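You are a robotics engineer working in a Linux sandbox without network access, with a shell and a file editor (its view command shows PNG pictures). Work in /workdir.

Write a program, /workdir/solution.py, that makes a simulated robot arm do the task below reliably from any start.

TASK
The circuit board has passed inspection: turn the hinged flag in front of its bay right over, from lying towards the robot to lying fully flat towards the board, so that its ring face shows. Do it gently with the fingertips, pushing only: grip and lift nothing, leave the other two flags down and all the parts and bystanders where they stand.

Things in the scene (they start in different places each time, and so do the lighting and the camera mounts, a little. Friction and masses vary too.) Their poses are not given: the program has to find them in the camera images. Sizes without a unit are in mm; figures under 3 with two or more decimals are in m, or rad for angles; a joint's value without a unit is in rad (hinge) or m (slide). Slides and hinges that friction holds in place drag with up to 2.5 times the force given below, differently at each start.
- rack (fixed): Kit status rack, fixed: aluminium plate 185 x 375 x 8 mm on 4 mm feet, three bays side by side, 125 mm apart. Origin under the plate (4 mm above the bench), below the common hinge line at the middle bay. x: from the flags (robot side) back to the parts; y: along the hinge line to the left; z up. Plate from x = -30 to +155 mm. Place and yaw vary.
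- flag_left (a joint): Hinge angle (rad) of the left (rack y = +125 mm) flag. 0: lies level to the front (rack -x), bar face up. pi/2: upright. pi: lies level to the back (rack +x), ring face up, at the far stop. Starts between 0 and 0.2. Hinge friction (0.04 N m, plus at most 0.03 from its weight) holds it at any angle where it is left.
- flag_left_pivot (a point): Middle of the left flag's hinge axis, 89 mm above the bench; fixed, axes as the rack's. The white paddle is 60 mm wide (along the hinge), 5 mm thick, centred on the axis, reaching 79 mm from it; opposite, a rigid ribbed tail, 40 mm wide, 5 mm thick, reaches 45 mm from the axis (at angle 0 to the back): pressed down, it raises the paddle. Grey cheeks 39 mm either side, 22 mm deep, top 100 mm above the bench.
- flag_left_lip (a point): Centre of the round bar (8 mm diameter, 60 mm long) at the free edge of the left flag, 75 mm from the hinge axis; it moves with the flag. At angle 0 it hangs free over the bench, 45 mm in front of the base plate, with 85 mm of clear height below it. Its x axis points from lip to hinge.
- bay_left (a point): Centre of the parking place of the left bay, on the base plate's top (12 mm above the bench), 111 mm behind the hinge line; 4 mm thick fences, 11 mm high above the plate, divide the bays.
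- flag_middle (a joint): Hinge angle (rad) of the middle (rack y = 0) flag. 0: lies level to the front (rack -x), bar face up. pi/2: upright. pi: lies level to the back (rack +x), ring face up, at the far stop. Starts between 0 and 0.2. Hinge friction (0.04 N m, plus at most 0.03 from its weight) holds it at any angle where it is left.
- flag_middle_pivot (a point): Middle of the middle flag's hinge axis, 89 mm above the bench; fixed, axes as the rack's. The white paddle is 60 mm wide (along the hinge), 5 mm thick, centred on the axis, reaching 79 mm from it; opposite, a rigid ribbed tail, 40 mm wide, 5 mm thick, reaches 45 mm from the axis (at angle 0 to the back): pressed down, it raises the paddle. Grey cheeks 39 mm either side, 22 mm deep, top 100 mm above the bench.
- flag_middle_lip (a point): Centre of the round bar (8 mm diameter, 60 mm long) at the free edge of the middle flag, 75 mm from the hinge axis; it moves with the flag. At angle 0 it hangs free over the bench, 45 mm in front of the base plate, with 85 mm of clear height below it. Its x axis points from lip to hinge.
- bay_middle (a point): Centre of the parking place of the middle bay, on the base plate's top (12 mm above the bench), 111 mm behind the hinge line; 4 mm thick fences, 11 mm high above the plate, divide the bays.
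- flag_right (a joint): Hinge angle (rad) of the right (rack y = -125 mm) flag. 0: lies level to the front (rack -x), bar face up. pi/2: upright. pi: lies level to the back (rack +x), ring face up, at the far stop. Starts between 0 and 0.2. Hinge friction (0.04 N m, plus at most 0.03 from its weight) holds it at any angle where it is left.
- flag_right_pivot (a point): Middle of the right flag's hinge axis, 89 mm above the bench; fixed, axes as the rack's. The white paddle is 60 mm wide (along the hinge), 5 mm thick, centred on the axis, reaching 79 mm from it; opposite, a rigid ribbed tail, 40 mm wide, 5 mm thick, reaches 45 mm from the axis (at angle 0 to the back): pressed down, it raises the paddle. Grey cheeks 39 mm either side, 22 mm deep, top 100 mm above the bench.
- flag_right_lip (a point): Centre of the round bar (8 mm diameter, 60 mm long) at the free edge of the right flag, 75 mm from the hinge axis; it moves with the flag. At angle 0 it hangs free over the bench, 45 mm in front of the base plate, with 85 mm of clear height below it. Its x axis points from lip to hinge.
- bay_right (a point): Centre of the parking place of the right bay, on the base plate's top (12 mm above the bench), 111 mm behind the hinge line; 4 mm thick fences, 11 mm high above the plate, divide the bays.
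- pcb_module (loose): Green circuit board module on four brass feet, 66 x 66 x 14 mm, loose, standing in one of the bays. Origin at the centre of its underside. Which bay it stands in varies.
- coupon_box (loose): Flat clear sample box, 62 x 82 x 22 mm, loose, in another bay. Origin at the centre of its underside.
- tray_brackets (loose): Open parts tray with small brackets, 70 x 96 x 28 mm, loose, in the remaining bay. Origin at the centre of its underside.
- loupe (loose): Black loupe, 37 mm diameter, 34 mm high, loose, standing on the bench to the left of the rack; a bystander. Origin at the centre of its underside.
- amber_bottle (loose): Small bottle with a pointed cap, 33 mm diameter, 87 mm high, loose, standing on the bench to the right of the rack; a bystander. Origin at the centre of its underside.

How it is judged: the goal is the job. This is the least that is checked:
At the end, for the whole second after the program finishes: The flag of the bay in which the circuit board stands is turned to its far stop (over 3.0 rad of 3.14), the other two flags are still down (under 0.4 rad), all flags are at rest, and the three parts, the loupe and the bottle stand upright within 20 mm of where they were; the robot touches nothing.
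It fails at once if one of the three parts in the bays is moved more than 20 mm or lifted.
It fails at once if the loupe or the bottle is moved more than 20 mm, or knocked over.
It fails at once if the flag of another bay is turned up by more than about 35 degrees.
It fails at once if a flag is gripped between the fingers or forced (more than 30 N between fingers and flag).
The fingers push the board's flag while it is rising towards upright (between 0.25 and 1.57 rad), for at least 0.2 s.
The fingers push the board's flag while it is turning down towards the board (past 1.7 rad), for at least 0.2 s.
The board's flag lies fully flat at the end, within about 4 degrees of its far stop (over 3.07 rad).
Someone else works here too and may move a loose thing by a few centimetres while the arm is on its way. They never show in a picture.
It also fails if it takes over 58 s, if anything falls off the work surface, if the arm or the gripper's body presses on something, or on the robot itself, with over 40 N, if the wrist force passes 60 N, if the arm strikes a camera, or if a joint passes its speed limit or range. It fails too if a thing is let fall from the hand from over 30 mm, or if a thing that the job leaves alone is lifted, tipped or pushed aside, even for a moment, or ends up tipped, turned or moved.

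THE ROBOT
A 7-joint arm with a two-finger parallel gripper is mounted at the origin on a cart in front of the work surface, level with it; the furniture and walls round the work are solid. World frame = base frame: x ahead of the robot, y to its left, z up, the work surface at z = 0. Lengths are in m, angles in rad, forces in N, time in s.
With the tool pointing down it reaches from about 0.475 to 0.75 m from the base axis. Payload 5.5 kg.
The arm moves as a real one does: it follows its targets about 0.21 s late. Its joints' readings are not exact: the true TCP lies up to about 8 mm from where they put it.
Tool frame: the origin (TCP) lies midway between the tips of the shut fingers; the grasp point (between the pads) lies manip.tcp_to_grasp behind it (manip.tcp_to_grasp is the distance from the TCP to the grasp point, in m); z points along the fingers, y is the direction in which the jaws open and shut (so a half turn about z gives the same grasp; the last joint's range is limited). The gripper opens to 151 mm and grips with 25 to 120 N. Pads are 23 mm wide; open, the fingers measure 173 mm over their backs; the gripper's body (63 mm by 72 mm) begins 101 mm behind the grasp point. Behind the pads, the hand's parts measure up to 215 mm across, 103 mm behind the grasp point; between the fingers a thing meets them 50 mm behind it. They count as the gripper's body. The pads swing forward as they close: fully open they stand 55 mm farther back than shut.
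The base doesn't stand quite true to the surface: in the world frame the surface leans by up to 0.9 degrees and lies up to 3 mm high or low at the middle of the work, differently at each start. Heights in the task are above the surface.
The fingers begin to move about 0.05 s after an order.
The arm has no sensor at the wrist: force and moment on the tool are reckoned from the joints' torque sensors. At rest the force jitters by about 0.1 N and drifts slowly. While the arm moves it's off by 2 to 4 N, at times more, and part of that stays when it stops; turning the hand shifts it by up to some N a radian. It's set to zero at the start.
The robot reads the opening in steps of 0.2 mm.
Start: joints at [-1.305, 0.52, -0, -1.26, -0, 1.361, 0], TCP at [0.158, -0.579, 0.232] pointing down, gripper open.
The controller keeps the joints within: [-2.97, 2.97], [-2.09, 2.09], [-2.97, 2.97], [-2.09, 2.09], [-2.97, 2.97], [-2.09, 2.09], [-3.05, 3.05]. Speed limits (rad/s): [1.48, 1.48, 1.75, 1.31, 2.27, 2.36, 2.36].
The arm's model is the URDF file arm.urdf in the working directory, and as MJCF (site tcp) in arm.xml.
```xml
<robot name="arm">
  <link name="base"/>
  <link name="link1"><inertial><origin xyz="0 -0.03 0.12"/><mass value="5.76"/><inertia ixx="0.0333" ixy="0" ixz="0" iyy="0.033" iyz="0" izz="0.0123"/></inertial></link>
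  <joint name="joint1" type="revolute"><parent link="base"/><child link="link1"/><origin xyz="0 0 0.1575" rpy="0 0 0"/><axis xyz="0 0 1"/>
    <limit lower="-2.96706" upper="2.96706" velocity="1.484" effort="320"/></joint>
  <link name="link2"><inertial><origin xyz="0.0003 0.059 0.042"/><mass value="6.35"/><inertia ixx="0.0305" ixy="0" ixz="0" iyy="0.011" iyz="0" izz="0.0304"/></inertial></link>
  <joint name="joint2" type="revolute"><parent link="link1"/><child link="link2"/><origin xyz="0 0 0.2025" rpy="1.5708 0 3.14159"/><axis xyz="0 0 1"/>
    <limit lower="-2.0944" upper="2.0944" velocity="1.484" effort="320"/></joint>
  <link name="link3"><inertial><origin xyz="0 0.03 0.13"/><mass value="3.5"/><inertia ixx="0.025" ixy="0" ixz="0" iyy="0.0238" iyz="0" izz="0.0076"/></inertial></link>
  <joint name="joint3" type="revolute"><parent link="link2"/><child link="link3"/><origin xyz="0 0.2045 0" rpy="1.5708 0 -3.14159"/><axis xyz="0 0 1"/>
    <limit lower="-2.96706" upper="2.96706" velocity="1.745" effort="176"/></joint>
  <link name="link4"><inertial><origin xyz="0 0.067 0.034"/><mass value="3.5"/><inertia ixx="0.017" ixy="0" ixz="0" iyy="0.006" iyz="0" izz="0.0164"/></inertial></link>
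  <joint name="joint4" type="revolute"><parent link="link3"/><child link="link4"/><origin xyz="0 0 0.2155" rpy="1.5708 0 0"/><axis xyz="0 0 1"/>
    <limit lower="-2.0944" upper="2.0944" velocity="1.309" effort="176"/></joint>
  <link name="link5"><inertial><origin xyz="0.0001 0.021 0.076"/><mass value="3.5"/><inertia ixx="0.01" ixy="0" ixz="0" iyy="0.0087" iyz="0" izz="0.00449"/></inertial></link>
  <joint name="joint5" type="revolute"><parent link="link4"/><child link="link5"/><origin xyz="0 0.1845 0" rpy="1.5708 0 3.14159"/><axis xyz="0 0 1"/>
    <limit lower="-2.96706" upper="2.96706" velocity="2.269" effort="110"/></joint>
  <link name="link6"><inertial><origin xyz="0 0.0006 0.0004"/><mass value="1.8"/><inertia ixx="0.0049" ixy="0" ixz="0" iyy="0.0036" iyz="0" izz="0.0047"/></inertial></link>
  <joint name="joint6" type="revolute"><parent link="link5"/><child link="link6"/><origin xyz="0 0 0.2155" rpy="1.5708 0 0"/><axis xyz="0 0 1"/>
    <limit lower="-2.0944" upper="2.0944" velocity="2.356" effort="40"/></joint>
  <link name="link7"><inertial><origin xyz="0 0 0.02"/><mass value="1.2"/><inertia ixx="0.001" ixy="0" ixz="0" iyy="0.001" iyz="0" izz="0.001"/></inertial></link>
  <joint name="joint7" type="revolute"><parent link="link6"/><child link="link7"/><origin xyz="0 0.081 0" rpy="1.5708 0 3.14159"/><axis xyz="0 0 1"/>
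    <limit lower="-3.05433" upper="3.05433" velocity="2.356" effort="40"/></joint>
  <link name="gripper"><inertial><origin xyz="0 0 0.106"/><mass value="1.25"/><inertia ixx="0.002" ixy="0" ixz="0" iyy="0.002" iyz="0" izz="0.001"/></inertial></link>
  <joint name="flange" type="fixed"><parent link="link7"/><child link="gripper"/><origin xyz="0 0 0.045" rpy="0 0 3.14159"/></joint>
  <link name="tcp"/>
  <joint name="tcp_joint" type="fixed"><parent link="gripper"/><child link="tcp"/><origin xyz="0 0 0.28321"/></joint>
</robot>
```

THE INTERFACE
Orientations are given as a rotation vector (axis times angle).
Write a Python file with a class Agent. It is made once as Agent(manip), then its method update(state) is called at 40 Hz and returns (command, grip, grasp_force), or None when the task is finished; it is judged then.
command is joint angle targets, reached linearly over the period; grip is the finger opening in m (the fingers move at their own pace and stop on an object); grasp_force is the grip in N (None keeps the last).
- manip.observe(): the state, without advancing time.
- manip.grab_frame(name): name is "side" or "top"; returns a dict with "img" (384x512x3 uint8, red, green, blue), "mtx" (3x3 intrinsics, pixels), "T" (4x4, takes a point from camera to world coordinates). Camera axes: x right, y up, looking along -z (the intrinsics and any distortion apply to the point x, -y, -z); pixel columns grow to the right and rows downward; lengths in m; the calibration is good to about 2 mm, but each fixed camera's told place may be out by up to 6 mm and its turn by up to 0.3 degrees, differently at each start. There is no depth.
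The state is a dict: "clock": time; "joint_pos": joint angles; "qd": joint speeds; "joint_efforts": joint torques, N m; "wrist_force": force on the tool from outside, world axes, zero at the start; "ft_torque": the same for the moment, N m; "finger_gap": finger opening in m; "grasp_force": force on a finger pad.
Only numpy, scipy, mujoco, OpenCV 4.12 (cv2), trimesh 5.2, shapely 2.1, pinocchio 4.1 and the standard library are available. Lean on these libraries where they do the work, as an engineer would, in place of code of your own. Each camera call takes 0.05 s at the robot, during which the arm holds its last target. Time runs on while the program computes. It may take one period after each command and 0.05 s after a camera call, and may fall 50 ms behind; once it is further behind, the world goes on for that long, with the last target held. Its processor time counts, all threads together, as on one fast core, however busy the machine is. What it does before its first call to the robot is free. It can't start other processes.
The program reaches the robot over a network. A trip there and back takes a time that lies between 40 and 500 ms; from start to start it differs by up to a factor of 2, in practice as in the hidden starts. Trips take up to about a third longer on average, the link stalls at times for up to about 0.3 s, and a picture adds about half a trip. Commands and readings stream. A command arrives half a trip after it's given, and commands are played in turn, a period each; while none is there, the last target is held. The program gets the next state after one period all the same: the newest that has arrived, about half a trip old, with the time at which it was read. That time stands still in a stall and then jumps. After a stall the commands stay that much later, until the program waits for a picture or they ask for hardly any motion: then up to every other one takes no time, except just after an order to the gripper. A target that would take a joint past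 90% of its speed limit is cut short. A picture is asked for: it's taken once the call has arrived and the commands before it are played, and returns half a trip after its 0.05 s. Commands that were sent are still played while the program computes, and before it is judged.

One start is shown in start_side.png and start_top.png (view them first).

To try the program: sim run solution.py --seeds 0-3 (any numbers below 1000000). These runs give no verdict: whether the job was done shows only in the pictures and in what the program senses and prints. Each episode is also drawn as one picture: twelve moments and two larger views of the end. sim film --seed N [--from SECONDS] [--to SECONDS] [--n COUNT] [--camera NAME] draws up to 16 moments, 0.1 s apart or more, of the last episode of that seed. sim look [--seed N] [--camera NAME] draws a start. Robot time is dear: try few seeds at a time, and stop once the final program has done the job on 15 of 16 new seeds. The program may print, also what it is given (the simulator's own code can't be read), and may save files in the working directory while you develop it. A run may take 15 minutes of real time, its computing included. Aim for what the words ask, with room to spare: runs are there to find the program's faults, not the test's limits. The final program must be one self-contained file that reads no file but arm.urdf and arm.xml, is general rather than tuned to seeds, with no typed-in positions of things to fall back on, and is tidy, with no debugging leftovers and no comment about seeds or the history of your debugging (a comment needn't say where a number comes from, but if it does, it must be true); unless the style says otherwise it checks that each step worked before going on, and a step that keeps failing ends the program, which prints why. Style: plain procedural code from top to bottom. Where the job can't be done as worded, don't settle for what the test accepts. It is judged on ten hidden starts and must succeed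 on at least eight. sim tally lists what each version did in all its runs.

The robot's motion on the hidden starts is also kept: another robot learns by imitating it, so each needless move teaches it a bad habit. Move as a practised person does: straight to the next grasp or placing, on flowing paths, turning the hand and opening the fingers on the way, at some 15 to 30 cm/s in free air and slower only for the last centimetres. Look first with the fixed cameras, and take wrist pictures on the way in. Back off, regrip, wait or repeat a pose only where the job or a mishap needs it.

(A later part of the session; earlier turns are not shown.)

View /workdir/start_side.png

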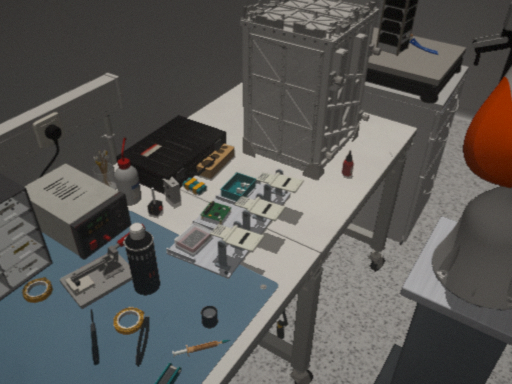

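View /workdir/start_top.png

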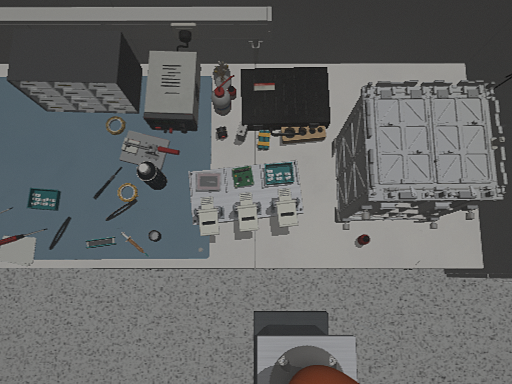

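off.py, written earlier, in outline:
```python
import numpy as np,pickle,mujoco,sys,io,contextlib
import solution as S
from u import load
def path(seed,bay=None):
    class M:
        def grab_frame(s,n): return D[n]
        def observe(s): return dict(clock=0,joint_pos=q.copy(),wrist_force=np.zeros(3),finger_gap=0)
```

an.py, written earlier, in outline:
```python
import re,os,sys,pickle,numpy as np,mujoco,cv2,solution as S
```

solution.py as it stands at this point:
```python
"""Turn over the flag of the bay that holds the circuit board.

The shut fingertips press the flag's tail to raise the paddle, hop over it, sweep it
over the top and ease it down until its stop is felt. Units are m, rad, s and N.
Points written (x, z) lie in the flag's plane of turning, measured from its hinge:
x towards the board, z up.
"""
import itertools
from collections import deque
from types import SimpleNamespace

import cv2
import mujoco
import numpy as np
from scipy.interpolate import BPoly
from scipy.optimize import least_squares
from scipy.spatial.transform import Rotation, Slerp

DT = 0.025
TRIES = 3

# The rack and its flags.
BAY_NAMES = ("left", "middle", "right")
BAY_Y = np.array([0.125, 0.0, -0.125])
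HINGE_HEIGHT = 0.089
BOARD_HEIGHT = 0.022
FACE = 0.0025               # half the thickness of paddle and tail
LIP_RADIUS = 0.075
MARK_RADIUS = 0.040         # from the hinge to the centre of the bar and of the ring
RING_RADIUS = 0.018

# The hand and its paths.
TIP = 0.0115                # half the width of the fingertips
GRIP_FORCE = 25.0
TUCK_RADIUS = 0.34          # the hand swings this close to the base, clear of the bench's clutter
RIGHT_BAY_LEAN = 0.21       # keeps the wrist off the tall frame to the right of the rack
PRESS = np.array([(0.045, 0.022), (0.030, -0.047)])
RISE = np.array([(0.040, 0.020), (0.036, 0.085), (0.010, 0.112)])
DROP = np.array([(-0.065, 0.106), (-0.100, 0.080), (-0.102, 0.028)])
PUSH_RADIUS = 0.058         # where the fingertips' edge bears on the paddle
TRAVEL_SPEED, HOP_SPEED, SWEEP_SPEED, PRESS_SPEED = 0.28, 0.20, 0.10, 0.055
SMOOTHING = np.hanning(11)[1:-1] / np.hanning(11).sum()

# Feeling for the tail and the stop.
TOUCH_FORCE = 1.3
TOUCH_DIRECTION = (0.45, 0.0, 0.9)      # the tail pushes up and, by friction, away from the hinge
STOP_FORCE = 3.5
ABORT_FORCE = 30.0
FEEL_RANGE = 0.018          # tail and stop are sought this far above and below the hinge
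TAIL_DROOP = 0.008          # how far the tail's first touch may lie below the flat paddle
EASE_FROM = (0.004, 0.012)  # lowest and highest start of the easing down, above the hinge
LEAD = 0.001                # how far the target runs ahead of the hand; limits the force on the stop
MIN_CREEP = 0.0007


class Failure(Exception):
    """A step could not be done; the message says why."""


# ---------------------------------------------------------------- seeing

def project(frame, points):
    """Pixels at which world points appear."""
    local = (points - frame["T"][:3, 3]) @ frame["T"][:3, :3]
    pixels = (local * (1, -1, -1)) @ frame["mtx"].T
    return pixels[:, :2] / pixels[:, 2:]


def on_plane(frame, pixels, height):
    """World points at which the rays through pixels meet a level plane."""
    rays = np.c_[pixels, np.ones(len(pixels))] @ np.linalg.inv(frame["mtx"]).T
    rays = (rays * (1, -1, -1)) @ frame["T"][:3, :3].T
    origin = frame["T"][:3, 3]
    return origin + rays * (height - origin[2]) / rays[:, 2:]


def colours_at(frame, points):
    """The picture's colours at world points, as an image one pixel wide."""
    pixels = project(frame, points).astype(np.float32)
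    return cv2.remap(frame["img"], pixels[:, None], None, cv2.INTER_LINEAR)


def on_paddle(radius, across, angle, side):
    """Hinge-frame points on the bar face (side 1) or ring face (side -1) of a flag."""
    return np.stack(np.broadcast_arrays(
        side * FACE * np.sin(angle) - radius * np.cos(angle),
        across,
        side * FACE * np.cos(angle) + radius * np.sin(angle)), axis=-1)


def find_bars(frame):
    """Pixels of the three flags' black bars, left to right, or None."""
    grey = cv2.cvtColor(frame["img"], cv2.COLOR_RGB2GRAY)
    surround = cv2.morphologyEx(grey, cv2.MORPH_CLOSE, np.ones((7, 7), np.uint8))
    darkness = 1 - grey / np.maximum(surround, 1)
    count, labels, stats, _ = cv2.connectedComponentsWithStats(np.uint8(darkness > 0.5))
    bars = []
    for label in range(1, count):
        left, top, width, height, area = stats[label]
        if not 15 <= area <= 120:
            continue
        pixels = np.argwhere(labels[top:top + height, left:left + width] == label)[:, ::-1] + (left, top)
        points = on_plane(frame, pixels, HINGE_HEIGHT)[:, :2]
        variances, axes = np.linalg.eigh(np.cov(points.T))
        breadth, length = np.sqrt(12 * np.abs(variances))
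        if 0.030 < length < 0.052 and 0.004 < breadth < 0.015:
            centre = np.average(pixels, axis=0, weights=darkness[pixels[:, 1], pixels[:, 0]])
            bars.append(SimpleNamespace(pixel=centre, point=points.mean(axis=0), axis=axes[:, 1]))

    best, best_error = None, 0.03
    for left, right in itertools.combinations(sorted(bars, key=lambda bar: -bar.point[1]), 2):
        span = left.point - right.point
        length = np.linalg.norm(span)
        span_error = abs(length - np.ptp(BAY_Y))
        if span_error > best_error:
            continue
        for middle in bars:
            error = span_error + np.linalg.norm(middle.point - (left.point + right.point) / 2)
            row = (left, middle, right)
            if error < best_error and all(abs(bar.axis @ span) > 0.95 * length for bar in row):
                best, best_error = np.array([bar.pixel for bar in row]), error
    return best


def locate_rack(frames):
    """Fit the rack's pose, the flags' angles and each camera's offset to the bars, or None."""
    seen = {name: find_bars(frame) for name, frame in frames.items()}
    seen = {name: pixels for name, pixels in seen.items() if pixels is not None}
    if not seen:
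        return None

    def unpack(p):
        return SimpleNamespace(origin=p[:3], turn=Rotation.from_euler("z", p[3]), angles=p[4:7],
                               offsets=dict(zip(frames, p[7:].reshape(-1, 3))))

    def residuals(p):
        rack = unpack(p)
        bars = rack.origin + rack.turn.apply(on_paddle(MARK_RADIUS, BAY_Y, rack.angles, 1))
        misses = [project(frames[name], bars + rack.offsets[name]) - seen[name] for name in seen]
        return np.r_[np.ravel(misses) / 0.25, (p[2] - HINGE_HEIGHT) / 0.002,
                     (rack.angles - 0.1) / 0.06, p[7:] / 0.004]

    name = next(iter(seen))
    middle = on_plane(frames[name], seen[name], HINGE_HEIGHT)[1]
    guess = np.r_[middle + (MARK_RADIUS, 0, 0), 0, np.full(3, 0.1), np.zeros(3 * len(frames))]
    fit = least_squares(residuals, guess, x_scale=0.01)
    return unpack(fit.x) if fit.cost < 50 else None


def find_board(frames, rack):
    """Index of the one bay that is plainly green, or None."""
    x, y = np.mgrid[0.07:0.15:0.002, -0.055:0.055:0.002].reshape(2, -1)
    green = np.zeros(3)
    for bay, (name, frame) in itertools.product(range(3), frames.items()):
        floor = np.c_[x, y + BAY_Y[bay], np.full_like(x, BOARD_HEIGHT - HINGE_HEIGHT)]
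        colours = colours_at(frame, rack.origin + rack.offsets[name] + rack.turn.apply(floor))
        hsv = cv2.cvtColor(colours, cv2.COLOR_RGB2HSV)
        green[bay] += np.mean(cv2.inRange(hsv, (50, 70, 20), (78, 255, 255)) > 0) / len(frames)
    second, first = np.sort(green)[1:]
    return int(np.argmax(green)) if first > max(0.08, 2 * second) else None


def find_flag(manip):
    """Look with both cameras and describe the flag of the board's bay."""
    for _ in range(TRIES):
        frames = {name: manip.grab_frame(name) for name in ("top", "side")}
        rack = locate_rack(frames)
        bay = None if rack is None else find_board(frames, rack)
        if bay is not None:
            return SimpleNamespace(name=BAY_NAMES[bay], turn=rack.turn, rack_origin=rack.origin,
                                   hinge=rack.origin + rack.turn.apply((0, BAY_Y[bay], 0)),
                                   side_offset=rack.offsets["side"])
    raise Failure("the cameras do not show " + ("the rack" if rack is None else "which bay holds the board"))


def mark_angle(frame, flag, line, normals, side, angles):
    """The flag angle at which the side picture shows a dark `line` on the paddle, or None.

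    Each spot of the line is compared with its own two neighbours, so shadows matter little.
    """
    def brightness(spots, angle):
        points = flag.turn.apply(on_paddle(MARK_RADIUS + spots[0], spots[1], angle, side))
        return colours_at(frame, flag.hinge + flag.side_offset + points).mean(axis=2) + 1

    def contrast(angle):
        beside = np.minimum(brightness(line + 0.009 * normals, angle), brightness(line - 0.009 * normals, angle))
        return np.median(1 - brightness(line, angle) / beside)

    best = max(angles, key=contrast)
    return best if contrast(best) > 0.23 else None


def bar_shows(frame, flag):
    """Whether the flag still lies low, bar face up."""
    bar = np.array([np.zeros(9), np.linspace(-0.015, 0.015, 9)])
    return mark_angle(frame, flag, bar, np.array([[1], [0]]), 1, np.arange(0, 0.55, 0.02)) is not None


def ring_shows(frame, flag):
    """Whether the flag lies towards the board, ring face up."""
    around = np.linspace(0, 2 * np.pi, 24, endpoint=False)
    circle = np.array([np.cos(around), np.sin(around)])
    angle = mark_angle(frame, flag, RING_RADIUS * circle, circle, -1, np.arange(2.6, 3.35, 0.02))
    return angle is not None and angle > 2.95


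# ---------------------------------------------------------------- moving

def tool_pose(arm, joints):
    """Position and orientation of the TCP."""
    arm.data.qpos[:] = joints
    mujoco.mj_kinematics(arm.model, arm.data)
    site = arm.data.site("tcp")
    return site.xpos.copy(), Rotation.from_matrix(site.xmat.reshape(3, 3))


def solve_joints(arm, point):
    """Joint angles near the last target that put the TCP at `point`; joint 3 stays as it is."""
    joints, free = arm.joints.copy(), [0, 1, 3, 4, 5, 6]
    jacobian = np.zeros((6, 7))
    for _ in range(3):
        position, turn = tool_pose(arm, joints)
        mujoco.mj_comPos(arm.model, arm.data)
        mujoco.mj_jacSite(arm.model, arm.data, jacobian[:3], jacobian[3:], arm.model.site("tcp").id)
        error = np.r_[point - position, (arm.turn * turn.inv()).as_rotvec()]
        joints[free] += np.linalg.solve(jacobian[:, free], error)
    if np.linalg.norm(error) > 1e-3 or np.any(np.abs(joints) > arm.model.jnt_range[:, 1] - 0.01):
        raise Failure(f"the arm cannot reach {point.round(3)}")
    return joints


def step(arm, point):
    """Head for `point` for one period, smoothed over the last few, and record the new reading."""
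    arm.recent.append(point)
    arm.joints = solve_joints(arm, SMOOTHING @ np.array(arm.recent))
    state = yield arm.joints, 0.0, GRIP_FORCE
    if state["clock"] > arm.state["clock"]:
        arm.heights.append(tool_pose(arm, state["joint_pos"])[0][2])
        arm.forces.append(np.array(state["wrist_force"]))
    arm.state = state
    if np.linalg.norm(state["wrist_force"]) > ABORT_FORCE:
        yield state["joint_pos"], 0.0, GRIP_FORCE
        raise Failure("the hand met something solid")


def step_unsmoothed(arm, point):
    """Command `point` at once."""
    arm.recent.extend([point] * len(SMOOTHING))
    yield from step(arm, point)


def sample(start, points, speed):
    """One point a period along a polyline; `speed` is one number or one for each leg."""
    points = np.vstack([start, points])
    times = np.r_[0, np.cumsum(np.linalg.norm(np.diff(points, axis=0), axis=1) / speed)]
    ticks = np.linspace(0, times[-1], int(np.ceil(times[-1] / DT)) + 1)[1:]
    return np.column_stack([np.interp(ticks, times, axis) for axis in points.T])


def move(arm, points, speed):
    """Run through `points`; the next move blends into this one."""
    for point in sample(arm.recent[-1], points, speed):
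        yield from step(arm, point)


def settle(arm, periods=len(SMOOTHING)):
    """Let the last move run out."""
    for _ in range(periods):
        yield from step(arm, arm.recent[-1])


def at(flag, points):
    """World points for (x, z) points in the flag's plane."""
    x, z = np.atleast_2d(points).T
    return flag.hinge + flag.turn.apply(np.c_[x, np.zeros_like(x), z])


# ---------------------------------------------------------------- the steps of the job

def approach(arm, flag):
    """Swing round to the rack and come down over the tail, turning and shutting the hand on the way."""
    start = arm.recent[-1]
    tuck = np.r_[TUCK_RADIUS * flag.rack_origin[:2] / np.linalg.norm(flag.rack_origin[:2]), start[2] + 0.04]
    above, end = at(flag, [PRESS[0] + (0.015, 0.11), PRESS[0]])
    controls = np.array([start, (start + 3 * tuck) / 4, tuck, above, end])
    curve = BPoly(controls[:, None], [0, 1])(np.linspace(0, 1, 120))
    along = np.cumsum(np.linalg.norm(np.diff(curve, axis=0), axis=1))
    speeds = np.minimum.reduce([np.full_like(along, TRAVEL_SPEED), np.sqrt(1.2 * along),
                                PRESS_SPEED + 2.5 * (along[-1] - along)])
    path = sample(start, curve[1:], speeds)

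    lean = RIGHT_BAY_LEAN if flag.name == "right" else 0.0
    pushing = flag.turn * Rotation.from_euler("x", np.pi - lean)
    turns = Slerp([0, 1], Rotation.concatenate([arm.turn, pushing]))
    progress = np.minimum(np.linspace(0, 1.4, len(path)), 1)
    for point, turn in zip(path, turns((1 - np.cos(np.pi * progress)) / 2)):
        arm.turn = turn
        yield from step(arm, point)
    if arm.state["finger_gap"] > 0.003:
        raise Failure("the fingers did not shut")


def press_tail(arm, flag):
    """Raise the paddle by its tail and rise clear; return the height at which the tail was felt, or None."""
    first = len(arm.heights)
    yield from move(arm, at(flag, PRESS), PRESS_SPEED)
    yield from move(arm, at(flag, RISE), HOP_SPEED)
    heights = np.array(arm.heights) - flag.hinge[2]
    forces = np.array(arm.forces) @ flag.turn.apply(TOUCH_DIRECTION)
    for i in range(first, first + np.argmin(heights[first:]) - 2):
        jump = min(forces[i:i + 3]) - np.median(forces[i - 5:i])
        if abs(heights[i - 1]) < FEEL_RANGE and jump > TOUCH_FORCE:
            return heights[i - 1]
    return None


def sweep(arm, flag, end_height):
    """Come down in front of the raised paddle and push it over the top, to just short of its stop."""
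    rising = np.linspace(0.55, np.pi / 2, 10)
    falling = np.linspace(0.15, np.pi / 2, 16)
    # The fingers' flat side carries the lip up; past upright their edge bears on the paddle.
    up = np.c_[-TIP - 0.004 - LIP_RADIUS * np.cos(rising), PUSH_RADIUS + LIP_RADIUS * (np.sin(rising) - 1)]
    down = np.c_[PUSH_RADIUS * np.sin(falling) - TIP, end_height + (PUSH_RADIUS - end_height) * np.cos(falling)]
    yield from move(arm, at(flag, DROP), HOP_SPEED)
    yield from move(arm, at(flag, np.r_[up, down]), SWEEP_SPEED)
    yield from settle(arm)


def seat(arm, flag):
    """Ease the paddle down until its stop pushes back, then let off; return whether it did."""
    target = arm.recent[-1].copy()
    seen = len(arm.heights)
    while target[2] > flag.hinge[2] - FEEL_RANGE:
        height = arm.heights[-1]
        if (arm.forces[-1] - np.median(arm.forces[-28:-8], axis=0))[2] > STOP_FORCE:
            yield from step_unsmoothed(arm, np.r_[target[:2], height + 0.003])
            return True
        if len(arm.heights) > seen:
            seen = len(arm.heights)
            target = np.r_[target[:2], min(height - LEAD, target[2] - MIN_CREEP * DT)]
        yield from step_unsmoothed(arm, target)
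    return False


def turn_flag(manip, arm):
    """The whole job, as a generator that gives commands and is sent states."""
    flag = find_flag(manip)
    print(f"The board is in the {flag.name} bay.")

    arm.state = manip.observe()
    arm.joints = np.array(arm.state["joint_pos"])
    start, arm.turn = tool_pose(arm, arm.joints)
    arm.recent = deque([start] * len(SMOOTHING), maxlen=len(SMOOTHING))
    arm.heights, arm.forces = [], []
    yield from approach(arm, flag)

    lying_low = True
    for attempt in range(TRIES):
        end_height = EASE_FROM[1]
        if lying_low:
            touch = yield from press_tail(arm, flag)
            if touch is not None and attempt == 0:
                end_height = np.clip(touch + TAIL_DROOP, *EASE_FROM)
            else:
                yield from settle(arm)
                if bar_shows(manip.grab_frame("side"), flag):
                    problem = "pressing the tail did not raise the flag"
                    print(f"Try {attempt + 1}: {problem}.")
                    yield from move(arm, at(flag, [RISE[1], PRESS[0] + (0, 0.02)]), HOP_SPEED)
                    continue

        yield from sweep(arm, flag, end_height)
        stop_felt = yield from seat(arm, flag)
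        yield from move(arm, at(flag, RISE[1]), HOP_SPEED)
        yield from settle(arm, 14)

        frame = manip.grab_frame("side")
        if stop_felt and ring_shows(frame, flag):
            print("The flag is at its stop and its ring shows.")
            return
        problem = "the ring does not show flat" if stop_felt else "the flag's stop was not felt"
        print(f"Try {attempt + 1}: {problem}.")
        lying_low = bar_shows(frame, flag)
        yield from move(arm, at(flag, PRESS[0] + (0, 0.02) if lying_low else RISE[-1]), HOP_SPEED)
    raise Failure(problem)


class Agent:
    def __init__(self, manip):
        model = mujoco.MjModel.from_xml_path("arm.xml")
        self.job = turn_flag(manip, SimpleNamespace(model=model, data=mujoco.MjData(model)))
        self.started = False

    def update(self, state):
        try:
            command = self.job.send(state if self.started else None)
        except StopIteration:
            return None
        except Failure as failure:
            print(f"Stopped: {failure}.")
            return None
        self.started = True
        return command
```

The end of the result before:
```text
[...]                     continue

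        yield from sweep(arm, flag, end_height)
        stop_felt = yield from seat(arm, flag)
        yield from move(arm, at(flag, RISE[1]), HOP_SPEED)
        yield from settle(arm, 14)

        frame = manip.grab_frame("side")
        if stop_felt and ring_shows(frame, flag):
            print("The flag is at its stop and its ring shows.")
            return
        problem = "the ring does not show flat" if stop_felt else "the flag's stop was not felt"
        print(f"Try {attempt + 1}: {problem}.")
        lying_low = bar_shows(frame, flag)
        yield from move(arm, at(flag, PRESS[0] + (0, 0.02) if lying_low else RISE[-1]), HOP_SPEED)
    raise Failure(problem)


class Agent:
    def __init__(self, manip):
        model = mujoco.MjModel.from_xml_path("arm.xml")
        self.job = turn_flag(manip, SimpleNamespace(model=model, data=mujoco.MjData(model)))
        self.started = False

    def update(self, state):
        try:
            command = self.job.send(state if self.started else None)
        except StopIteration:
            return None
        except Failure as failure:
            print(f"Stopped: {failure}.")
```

```bash
cd /workdir; sed -i 's/start\[2\] + 0.04\]/start[2] + 0.06]/; s/^PRESS = np.array(\(.*\))$/PRESS = np.array(\1)                     # (x, z) paths of the TCP/' solution.py; grep -n '^PRESS' solution.py; python3 - <<'E'
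import off,solution as S,numpy as np,itertools
from scipy.spatial.transform import Rotation as R
w=[]
for x,y,yaw,b in itertools.product((.53,.61),(.09,.22),(-.16,.16),range(3)):
    T=R.from_euler('z',yaw);o=np.array([x,y,.089])
    S.find_flag=lambda m:S.SimpleNamespace(name=S.BAY_NAMES[b],turn=T,rack_origin=o,hinge=o+T.apply((0,S.BAY_Y[b],0)),side_offset=np.zeros(3))
    f,Q,L,A=off.path(0);w.append((len(Q),off.clear(Q[::3],A)*1e3,Q[:,3].min(),Q[:,3].max(),(abs(np.diff(Q,axis=0)).max(0)/.025/[1.48,1.48,1.75,1.31,2.27,2.36,2.36]).max(),L[-1,2]*1e3))
print(np.min(w,0).round(2).tolist(),np.max(w,0).round(2).tolist())
E
```

```text
37:PRESS = np.array([(0.045, 0.022), (0.030, -0.047)])                     # (x, z) paths of the TCP
[424.0, 23.74, -2.05, -1.26, 0.53, 2.42] [467.0, 138.42, -1.92, -0.69, 0.71, 2.45]
```

```bash
cd /workdir; sed -i 's/^PRESS = \(.*)\) *# (x, z)/PRESS = \1    # (x, z)/' solution.py; sim run solution.py --seeds 100-107
```

```text
seed 100: ran (13.87 s)
  peaks (forces smoothed over 0.04 s; joint_speed as a share of its limit): {'wrist_N': 9.14, 'joint_speed': 0.55}
  printed:
    The board is in the middle bay.
    The flag is at its stop and its ring shows.
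seed 101: ran (14.23 s)
  peaks (forces smoothed over 0.04 s; joint_speed as a share of its limit): {'wrist_N': 9.21, 'joint_speed': 0.65}
  printed:
    The board is in the right bay.
    The flag is at its stop and its ring shows.
seed 102: ran (15.11 s)
  peaks (forces smoothed over 0.04 s; joint_speed as a share of its limit): {'wrist_N': 10.27, 'joint_speed': 0.57}
  printed:
    The board is in the middle bay.
    The flag is at its stop and its ring shows.
seed 103: ran (22.08 s)
  peaks (forces smoothed over 0.04 s; joint_speed as a share of its limit): {'wrist_N': 11.52, 'joint_speed': 0.57}
  printed:
    The board is in the left bay.
    Try 1: the ring does not show flat.
    The flag is at its stop and its ring shows.
seed 104: ran (15.65 s)
  peaks (forces smoothed over 0.04 s; joint_speed as a share of its limit): {'wrist_N': 10.78, 'joint_speed': 0.57}
  printed:
    The board is in the middle bay.
    The flag is at its stop and its ring shows.
seed 105: ran (14.73 s)
  peaks (forces smoothed over 0.04 s; joint_speed as a share of its limit): {'wrist_N': 10.33, 'joint_speed': 0.69}
  printed:
    The board is in the right bay.
    The flag is at its stop and its ring shows.
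seed 106: ran (13.97 s)
  peaks (forces smoothed over 0.04 s; joint_speed as a share of its limit): {'wrist_N': 10.66, 'joint_speed': 0.54}
  printed:
    The board is in the middle bay.
    The flag is at its stop and its ring shows.
seed 107: ran (14.53 s)
  peaks (forces smoothed over 0.04 s; joint_speed as a share of its limit): {'wrist_N': 10.12, 'joint_speed': 0.57}
  printed:
    The board is in the left bay.
    The flag is at its stop and its ring shows.
seed 100 drawn, picture: /workdir/pics/film_37_100.png
seed 101 drawn, picture: /workdir/pics/film_37_101.png
seed 102 drawn, picture: /workdir/pics/film_37_102.png
seed 103 drawn, picture: /workdir/pics/film_37_103.png
seed 104 drawn, picture: /workdir/pics/film_37_104.png
seed 105 drawn, picture: /workdir/pics/film_37_105.png
seed 106 drawn, picture: /workdir/pics/film_37_106.png
seed 107 drawn, picture: /workdir/pics/film_37_107.png
8 run
```

```bash
cd /workdir; cat solution.py tail.txt > dev.py; sim run dev.py --seeds 103 | tee run.log; python3 an.py v; python3 - <<'E'
from an import *
import inspect
src=inspect.getsource(S.mark_angle).replace("return best if","print('  %.2f@%.2f'%(contrast(best),best));return best if")
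exec(src,S.__dict__)
L,f,t,X,F,C=get(103);print(L['ev'],f.side_offset*1e3)
for n,i,r in L['ev']:
    if n=='seat': i0=i
    if n=='seat_end':
        for k in list(range(i0-20,i-10,6))+list(range(i-10,i+12,2)): print(k,'%.2f'%t[k],X[k],C[k],F[k])
ims=[]
for n,fr in L['frames'][2:]:
    S.ring_shows(fr,f);u,v=S.project(fr,f.hinge[None])[0].astype(int)
    ims.append(cv2.resize(fr['img'][v-50:v+30,u-50:u+40,::-1],None,fx=7,fy=7,interpolation=cv2.INTER_CUBIC))
cv2.imwrite('z.png',np.hstack(ims))
E
```

View /workdir/z.png

```text
seed 103: ran (22.08 s)
  peaks (forces smoothed over 0.04 s; joint_speed as a share of its limit): {'wrist_N': 11.52, 'joint_speed': 0.57}
  printed:
    The board is in the left bay.
    Try 1: the ring does not show flat.
    The flag is at its stop and its ring shows.
    /workdir/data/r_1799218056578_1902.pkl
seed 103 drawn, picture: /workdir/pics/film_38_103.png
1 run
103 left touch -2.3 start 5.7 stop 25.2 margin -19.5 seat 0.2s peak 12.8 bottom [ 31.5   0.  -39.5] t0 0.38 maxgap 0.26
    14:-0.6 12:-0.7 11:-0.7 10:-0.7 8:-0.4 7:-0.5 5:-0.7 4:-0.7 3:-0.8 2:-0.5 -0:-0.3 -1:-0.6 -2:-0.5 -3:1.5 -4:3.2 -5:2.8 -7:2.2 -8:2.4
[('approach', 0, ()), ('approach_end', 163, None), ('press_tail', 163, ()), ('press_tail_end', 250, np.float64(-0.00229458108091965)), ('sweep', 250, (np.float64(0.00570541891908035),)), ('sweep_end', 371, None), ('seat', 371, ()), ('seat_end', 378, True), ('sweep', 412, (0.012,)), ('sweep_end', 531, None), ('seat', 531, ()), ('seat_end', 767, True)] [-2.7 -0.9 -1.1]
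351 9.13 [-12.3   0.2  57.1] [34.4 -0.  37.3] [-2.7  1.8  1.5]
357 9.28 [ 2.1  0.2 55.3] [42.2 -0.  24.8] [-2.3  2.1 -0.9]
363 9.42 [14.3  0.2 51.1] [46.  -0.  10.9] [-3.2  2.8 -1.2]
368 9.55 [25.4  0.2 44.4] [46.5 -0.   5.8] [-2.8  3.3 -1.5]
370 9.60 [29.   0.2 41.3] [46.5 -0.   5.7] [-3.2  4.  -1.3]
372 9.65 [32.5  0.2 37.8] [46.5 -0.   5.7] [-2.3  3.2  0.5]
374 9.68 [34.6  0.2 35.4] [46.5 -0.   5.7] [-1.9  3.1  1.5]
376 9.76 [38.7  0.2 29.5] [46.5  0.   5.6] [-1.3  1.3  2.7]
378 9.81 [40.9  0.1 25.2] [46.5 -0.  30.5] [-1.5  1.1  2.3]
380 9.84 [42.2  0.1 22.2] [46.2  0.  31.9] [-1.   1.   1.7]
382 9.91 [44.   0.1 16.7] [45.3  0.  36.4] [-0.9  0.5  0.4]
384 9.94 [44.6  0.  14.3] [43.9 -0.  44.1] [-0.9  1.   0.1]
386 9.99 [45.3  0.  11.4] [42.1 -0.  53.1] [-0.7  0.7  0.4]
388 10.03 [45.7  0.   9.7] [40.4  0.  62.2] [-0.5  1.  -0.1]
511 13.36 [ 1.8  0.1 55.8] [31.9  0.  42.2] [-1.4  1.9  0.2]
517 13.51 [15.7  0.1 51.5] [41.1 -0.  30.8] [-0.9  1.4  1. ]
523 13.65 [27.5  0.1 44.5] [45.9  0.  17.2] [-0.8  0.6 -0. ]
529 13.80 [37.5  0.1 34.2] [46.5 -0.  12. ] [-0.8  0.9 -0.1]
535 13.96 [43.6  0.  21.4] [46.5  0.  11.9] [-1.3  1.  -1.4]
541 14.09 [45.5 -0.  15. ] [46.5 -0.  11.8] [-1.6  1.2 -1.3]
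547 14.24 [46.2 -0.  12.7] [46.5 -0.  11.7] [-1.9  0.9 -1.4]
553 14.41 [46.4 -0.  12. ] [46.5 -0.  11. ] [-2.   1.  -1.1]
559 14.53 [46.5  0.  11.8] [46.5 -0.  10.8] [-2.   0.9 -0.8]
565 14.71 [46.5  0.  11.2] [46.5 -0.  10.2] [-1.9  0.8 -0.9]
571 14.83 [46.5  0.  10.9] [46.5  0.   9.9] [-1.8  0.8 -1.1]
577 15.01 [46.5  0.  10.4] [46.5  0.   9.4] [-1.7  0.9 -1.1]
583 15.12 [46.5 -0.  10. ] [46.5  0.   9. ] [-1.8  0.7 -1. ]
589 15.31 [46.5  0.   9.5] [46.5 -0.   8.5] [-1.8  0.8 -1.2]
595 15.45 [46.5  0.   9.1] [46.5  0.   8.1] [-2.1  0.5 -0.1]
601 15.60 [46.6  0.   8.7] [46.5  0.   7.7] [-1.8  0.8  0.1]
607 15.75 [46.6  0.   8.3] [46.5 -0.   7.3] [-1.   0.6  0.1]
613 15.90 [46.7  0.   7.9] [46.5  0.   6.9] [-0.7  0.5  0.1]
619 16.06 [46.7  0.   7.5] [46.5 -0.   6.5] [-0.7  0.6  0. ]
625 16.20 [46.7  0.   7.1] [46.5  0.   6.1] [-0.7  0.7  0.3]
631 16.34 [46.7  0.   6.7] [46.5 -0.   5.7] [-0.6  0.4  0.5]
637 16.51 [46.7  0.   6.3] [46.5  0.   5.3] [-0.7  0.7  0.7]
643 16.63 [46.7  0.   6. ] [46.5 -0.   5. ] [-0.5  0.5  0.6]
649 16.77 [46.7  0.   5.6] [46.5 -0.   4.6] [-0.8  0.3  0.6]
655 16.96 [46.7  0.   5.1] [46.5  0.   4.1] [-0.9  0.1  0.6]
661 17.10 [46.7  0.   4.8] [46.5 -0.   3.8] [-0.8  0.3  0.4]
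667 17.23 [46.7  0.   4.4] [46.5  0.   3.4] [-0.8  0.1  0.5]
673 17.41 [46.7  0.   3.9] [46.5  0.   2.9] [-0.4  0.4  0.3]
679 17.55 [46.7  0.   3.6] [46.5 -0.   2.6] [-0.7  0.6  0.4]
685 17.71 [46.7  0.   3.1] [46.5 -0.   2.1] [-0.5  0.7  0.5]
691 17.85 [46.7  0.   2.8] [46.5 -0.   1.8] [-0.4  0.5  0.5]
697 17.99 [46.7  0.   2.4] [46.5 -0.   1.4] [-0.5  0.9  0.6]
703 18.15 [46.7  0.   2. ] [46.5  0.   1. ] [-0.2  1.   0.5]
709 18.15 [46.7  0.   2. ] [46.5  0.   1. ] [-0.2  1.   0.5]
715 18.46 [46.7  0.   1.3] [46.5 -0.   0.3] [-0.1  0.6  0.6]
721 18.60 [46.7  0.   1.2] [46.5  0.   0.2] [-0.   0.5  0.8]
727 18.76 [46.7  0.   0.8] [46.5 -0.  -0.2] [-0.   0.9  0.8]
733 18.90 [46.7  0.   0.4] [46.5 -0.  -0.6] [0.  0.9 0.9]
739 19.05 [46.7  0.   0. ] [46.5 -0.  -1. ] [0.  0.7 1.1]
745 19.18 [46.7  0.  -0.3] [46.5 -0.  -1.3] [0.  1.1 0.9]
751 19.34 [46.7  0.  -0.7] [46.5 -0.  -1.7] [0.  1.4 1.1]
757 19.50 [46.7  0.  -1.1] [46.5  0.  -2.1] [-0.1  1.1  1.1]
759 19.55 [46.7  0.  -1.3] [46.5  0.  -2.3] [-0.3  1.1  1. ]
761 19.61 [46.7  0.  -1.4] [46.5 -0.  -2.4] [0.1 1.1 1. ]
763 19.65 [46.7  0.  -1.5] [46.5 -0.  -2.5] [0.  1.1 1. ]
765 19.70 [46.7  0.  -1.6] [46.5 -0.  -2.6] [-0.3  0.9  4. ]
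767 19.74 [46.7  0.  -1.7] [46.5 -0.   1.4] [-1.   0.4  5.7]
769 19.81 [46.8  0.  -1.8] [46.3 -0.   3. ] [-1.6  0.4  8.7]
771 19.86 [46.8  0.  -1.8] [45.7 -0.   7.9] [-2.   0.1 10.8]
773 19.91 [46.7  0.  -1.8] [44.6  0.  16.2] [-2.2  0.3 11.3]
775 19.94 [46.7  0.  -1.6] [43.4  0.  26. ] [-0.6  1.1  2.1]
777 19.99 [46.5  0.  -1. ] [42.2  0.  35.8] [-1.1  1.2 -0.9]
  0.49@2.86
  0.55@3.08
```

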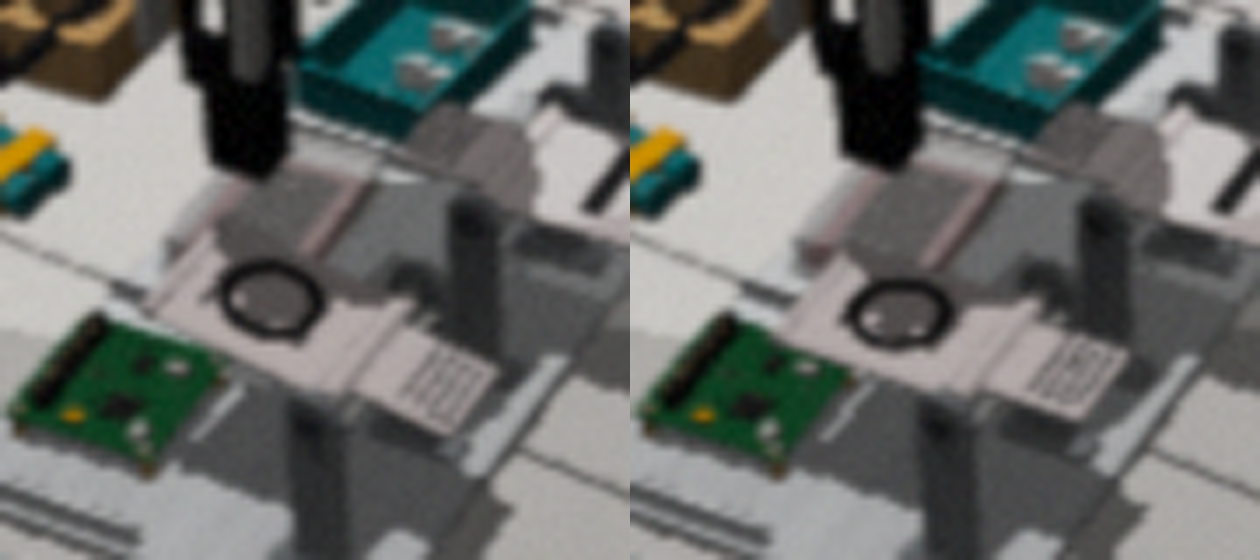

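```bash
cd /workdir; python3 - <<'E'
s=open('solution.py').read()
def rep(a,b):
    global s
    assert s.count(a)==1,a
    s=s.replace(a,b)
rep("STOP_FORCE = 3.5\n","STOP_FORCE = 3.5\nSTOP_FORCE_MOVING = 9.0     # the force reading wanders until the hand has slowed to a creep\n")
rep('''        if (arm.forces[-1] - np.median(arm.forces[-28:-8], axis=0))[2] > STOP_FORCE:
''','''        creeping = arm.heights[-24] - height < 0.003
        push_back = (arm.forces[-1] - np.median(arm.forces[-24:-8], axis=0))[2]
        if push_back > (STOP_FORCE if creeping else STOP_FORCE_MOVING):
''')
open('solution.py','w').write(s)
from an import *
for s in (0,1,2,3,4,5,6,7,8,9,11,103):
    L,f,t,X,F,C=get(s)
    for n,i,r in L['ev']:
        if n=='seat': i0=i
        if n=='seat_end':
            j=[k for k in range(i0-60,i+6) if t[k]>t[k-1]];h=X[j,2];fz=F[j,2];a=[0];b=[0];hit=None
            for k in range(24,len(j)):
                if j[k]<i0-10: continue
                p=fz[k]-np.median(fz[k-23:k-7]);c=h[k-23]-h[k]<3
                if hit is None and p>(3.5 if c else 9): hit=j[k]-i
                if j[k]<i-12 or h[k]>10: (a if c else b).append(p)
            print(s,'noise creeping %.1f moving %.1f'%(max(a),max(b)),'trigger',hit)
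E
sim run solution.py --seeds 200-207 | grep -v drawn
```

```text
0 noise creeping 0.0 moving 2.4 trigger -1
1 noise creeping 0.4 moving 2.0 trigger -3
2 noise creeping 0.0 moving 1.3 trigger -1
3 noise creeping 0.4 moving 1.2 trigger -2
4 noise creeping 0.4 moving 1.0 trigger -1
5 noise creeping 0.7 moving 0.8 trigger -1
6 noise creeping 0.6 moving 1.8 trigger -2
7 noise creeping 0.3 moving 1.4 trigger -1
7 noise creeping 0.5 moving 0.7 trigger -1
7 noise creeping 0.4 moving 0.4 trigger -1
8 noise creeping 0.6 moving 1.6 trigger -1
9 noise creeping 0.3 moving 2.1 trigger -1
11 noise creeping 0.5 moving 0.9 trigger -1
103 noise creeping 0.0 moving 3.7 trigger None
103 noise creeping 1.3 moving 0.8 trigger -1
seed 200: ran (14.27 s)
  peaks (forces smoothed over 0.04 s; joint_speed as a share of its limit): {'wrist_N': 10.33, 'joint_speed': 0.57}
  printed:
    The board is in the middle bay.
    The flag is at its stop and its ring shows.
seed 201: ran (14.94 s)
  peaks (forces smoothed over 0.04 s; joint_speed as a share of its limit): {'wrist_N': 10.54, 'joint_speed': 0.57}
  printed:
    The board is in the left bay.
    The flag is at its stop and its ring shows.
seed 202: ran (15.17 s)
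  peaks (forces smoothed over 0.04 s; joint_speed as a share of its limit): {'wrist_N': 11.18, 'joint_speed': 0.56}
  printed:
    The board is in the middle bay.
    The flag is at its stop and its ring shows.
seed 203: ran (13.6 s)
  peaks (forces smoothed over 0.04 s; joint_speed as a share of its limit): {'wrist_N': 14.09, 'joint_speed': 0.65}
  printed:
    The board is in the right bay.
    The flag is at its stop and its ring shows.
seed 204: ran (13.8 s)
  peaks (forces smoothed over 0.04 s; joint_speed as a share of its limit): {'wrist_N': 11.24, 'joint_speed': 0.59}
  printed:
    The board is in the left bay.
    The flag is at its stop and its ring shows.
seed 205: ran (14.21 s)
  peaks (forces smoothed over 0.04 s; joint_speed as a share of its limit): {'wrist_N': 11.17, 'joint_speed': 0.55}
  printed:
    The board is in the left bay.
    The flag is at its stop and its ring shows.
seed 206: ran (15.37 s)
  peaks (forces smoothed over 0.04 s; joint_speed as a share of its limit): {'wrist_N': 10.86, 'joint_speed': 0.56}
  printed:
    The board is in the left bay.
    The flag is at its stop and its ring shows.
seed 207: ran (13.75 s)
  peaks (forces smoothed over 0.04 s; joint_speed as a share of its limit): {'wrist_N': 9.76, 'joint_speed': 0.57}
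  printed:
    The board is in the left bay.
    The flag is at its stop and its ring shows.
8 run
```

```bash
cd /workdir; sim run solution.py --seeds 208-215 | grep -v -e drawn -e printed; sim tally | tail -12; python3 - <<'E'
import cv2,glob,numpy as np
ims=[]
for s in range(200,216):
    im=cv2.imread(sorted(glob.glob('pics/film_*_%d.png'%s))[-1])[675+140:675+400,600+170:600+450]
    im=cv2.resize(im,None,fx=1.7,fy=1.7,interpolation=cv2.INTER_CUBIC);cv2.putText(im,str(s),(5,25),0,.9,(0,255,255),2);ims.append(im)
cv2.imwrite('z.png',np.vstack([np.hstack(ims[i:i+4]) for i in range(0,16,4)]))
E
```

View /workdir/z.png

```text
seed 208: ran (15.25 s)
  peaks (forces smoothed over 0.04 s; joint_speed as a share of its limit): {'wrist_N': 9.29, 'joint_speed': 0.67}
    The board is in the right bay.
    The flag is at its stop and its ring shows.
seed 209: ran (14.14 s)
  peaks (forces smoothed over 0.04 s; joint_speed as a share of its limit): {'wrist_N': 10.28, 'joint_speed': 0.57}
    The board is in the left bay.
    The flag is at its stop and its ring shows.
seed 210: ran (13.56 s)
  peaks (forces smoothed over 0.04 s; joint_speed as a share of its limit): {'wrist_N': 9.47, 'joint_speed': 0.67}
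    The board is in the right bay.
    The flag is at its stop and its ring shows.
seed 211: ran (14.17 s)
  peaks (forces smoothed over 0.04 s; joint_speed as a share of its limit): {'wrist_N': 9.52, 'joint_speed': 0.54}
    The board is in the left bay.
    The flag is at its stop and its ring shows.
seed 212: ran (13.62 s)
  peaks (forces smoothed over 0.04 s; joint_speed as a share of its limit): {'wrist_N': 10.6, 'joint_speed': 0.55}
    The board is in the middle bay.
    The flag is at its stop and its ring shows.
seed 213: ran (13.73 s)
  peaks (forces smoothed over 0.04 s; joint_speed as a share of its limit): {'wrist_N': 9.68, 'joint_speed': 0.68}
    The board is in the right bay.
    The flag is at its stop and its ring shows.
seed 214: ran (14.76 s)
  peaks (forces smoothed over 0.04 s; joint_speed as a share of its limit): {'wrist_N': 10.21, 'joint_speed': 0.57}
    The board is in the left bay.
    The flag is at its stop and its ring shows.
seed 215: ran (13.99 s)
  peaks (forces smoothed over 0.04 s; joint_speed as a share of its limit): {'wrist_N': 8.93, 'joint_speed': 0.64}
    The board is in the right bay.
    The flag is at its stop and its ring shows.
8 run
version 1, grab.py: 2 runs, on seeds 0-1; peak wrist force 0 N, highest fall 0 mm, largest shift of a thing to be left alone 0 mm
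version 2, grab.py: 12 runs, on seeds 0-11; peak wrist force 0 N, highest fall 0 mm, largest shift of a thing to be left alone 0 mm
version 3, exp.py: 1 runs, on seeds 0; peak wrist force 60 N, highest fall 0 mm, largest shift of a thing to be left alone 0 mm
version 4, exp.py: 1 runs, on seeds 0; peak wrist force 25 N, highest fall 0 mm, largest shift of a thing to be left alone 0 mm
version 5, exp2.py: 1 runs, on seeds 7; peak wrist force 3 N, highest fall 0 mm, largest shift of a thing to be left alone 0 mm
version 6, dev.py: 4 runs, on seeds 0-3; peak wrist force 14 N, highest fall 0 mm, largest shift of a thing to be left alone 0 mm
version 7, fault.py: 1 runs, on seeds 11; peak wrist force 8 N, highest fall 0 mm, largest shift of a thing to be left alone 0 mm
version 8, dev.py: 6 runs, on seeds 4-9; peak wrist force 12 N, highest fall 0 mm, largest shift of a thing to be left alone 0 mm
version 9, fault.py: 1 runs, on seeds 10; peak wrist force 11 N, highest fall 0 mm, largest shift of a thing to be left alone 0 mm
version 10, solution.py: 8 runs, on seeds 100-107; peak wrist force 12 N, highest fall 0 mm, largest shift of a thing to be left alone 0 mm
version 11, dev.py: 1 runs, on seeds 103; peak wrist force 12 N, highest fall 0 mm, largest shift of a thing to be left alone 0 mm
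version 12, solution.py as it stands: 16 runs, on seeds 200-215; peak wrist force 14 N, highest fall 0 mm, largest shift of a thing to be left alone 0 mm
```

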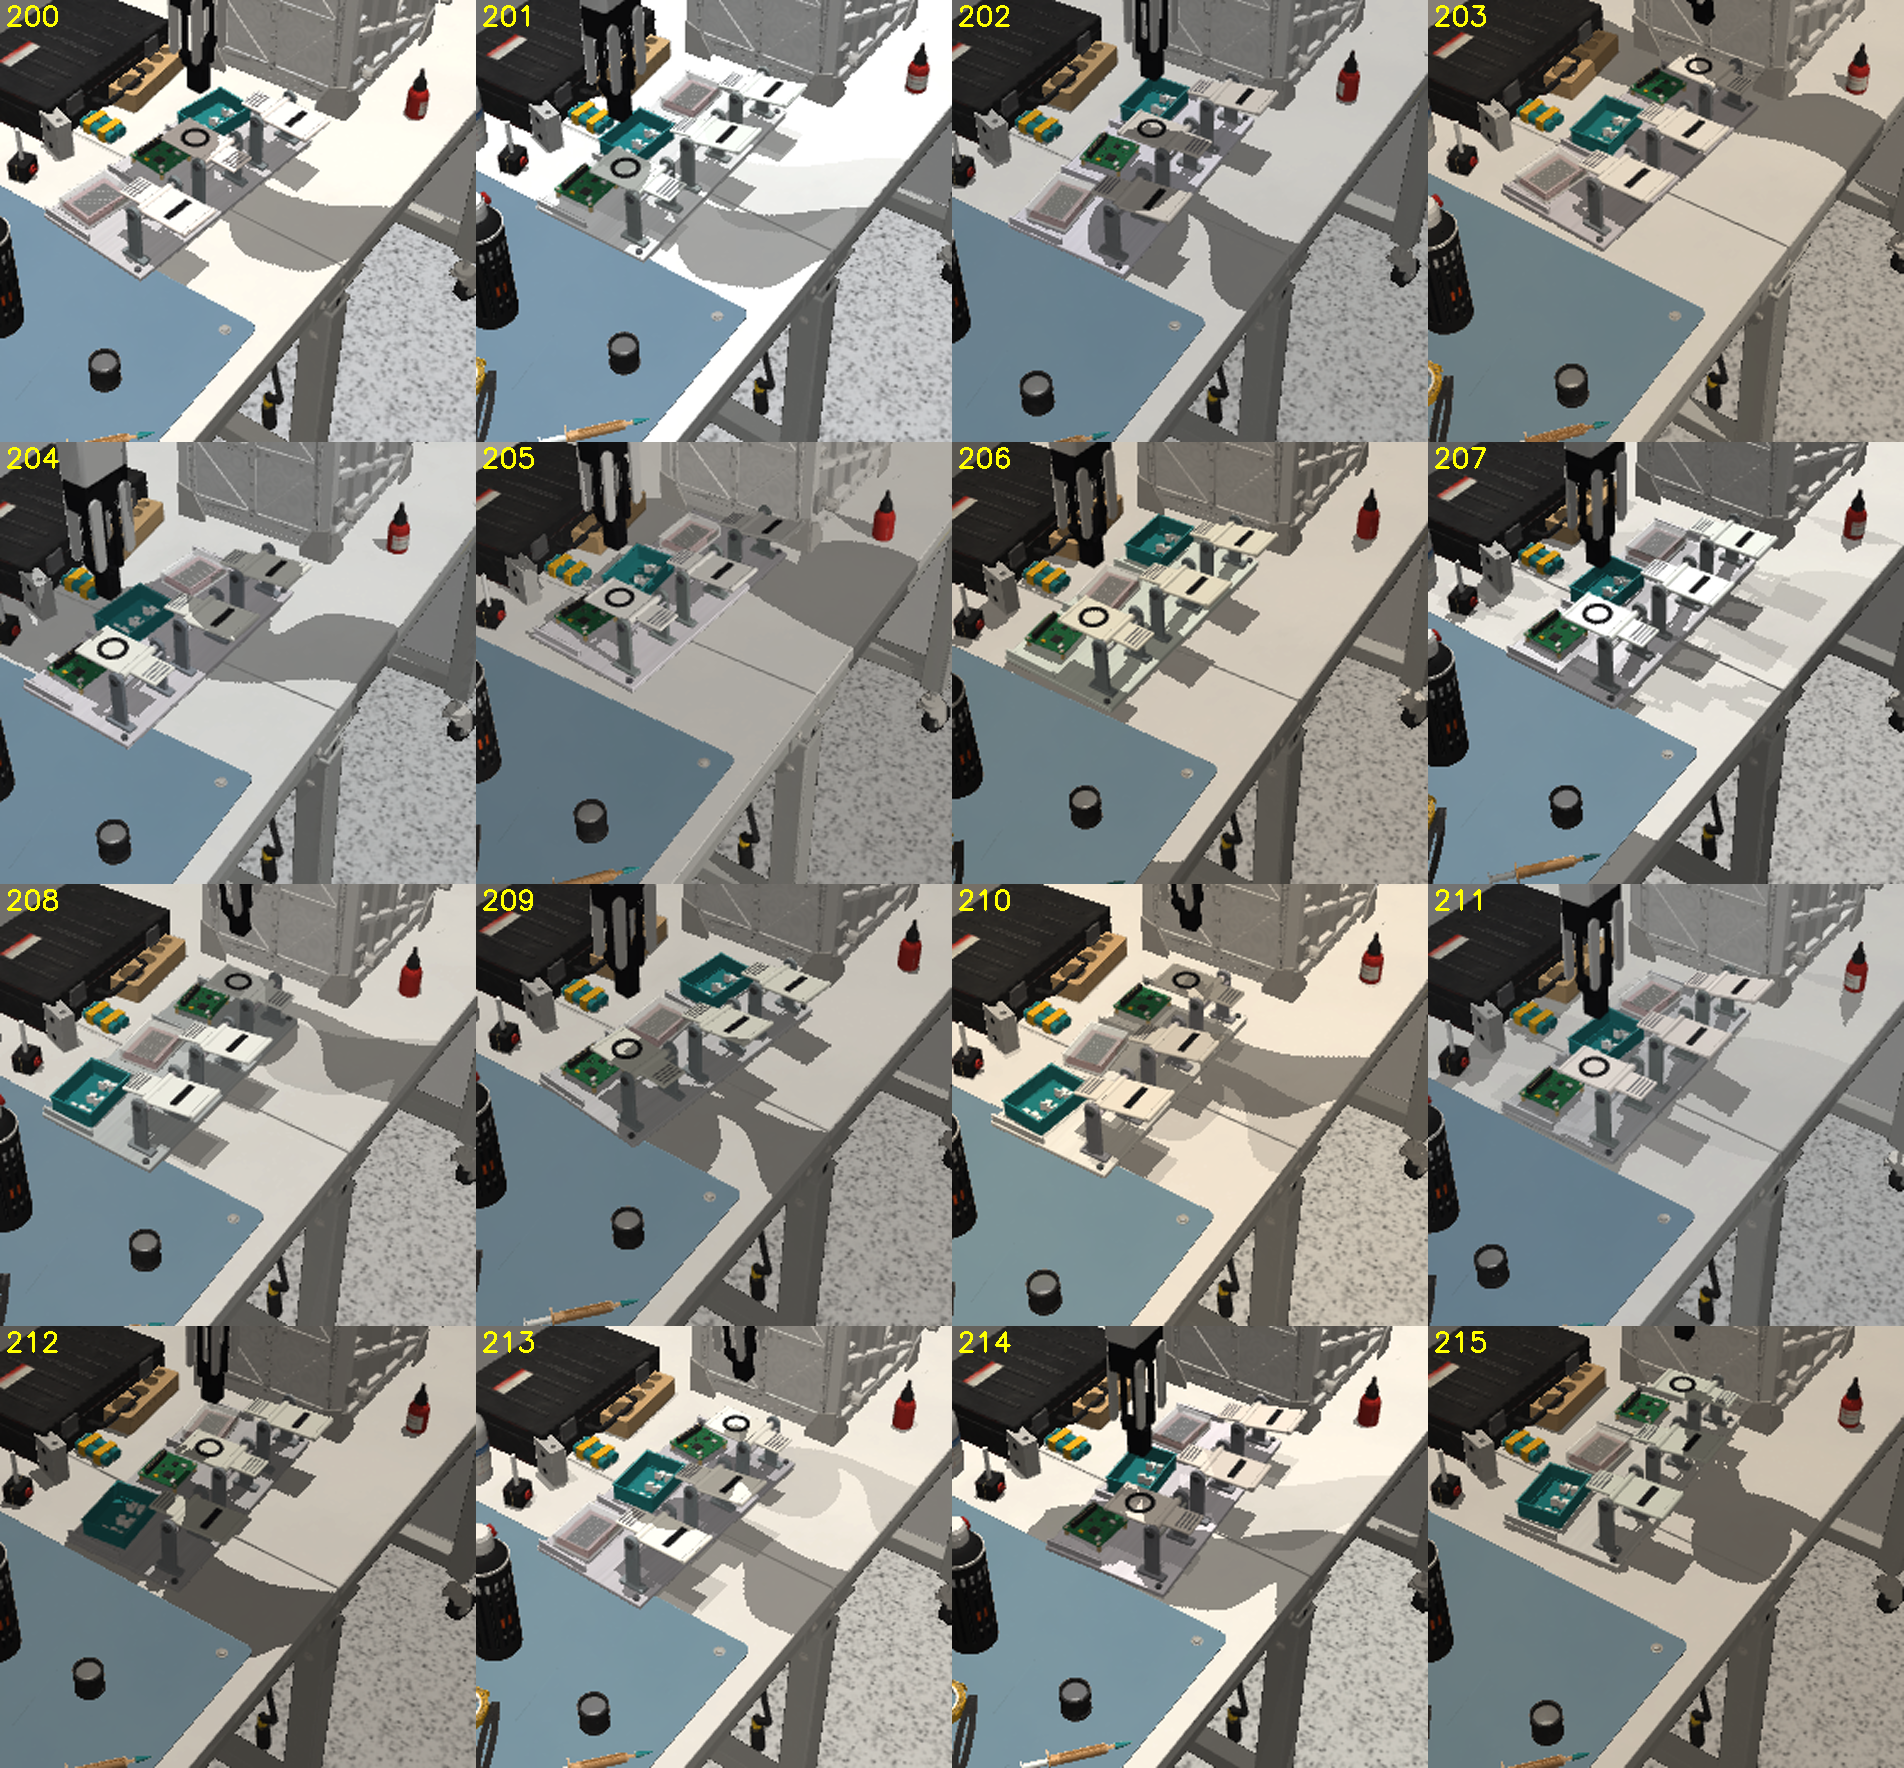

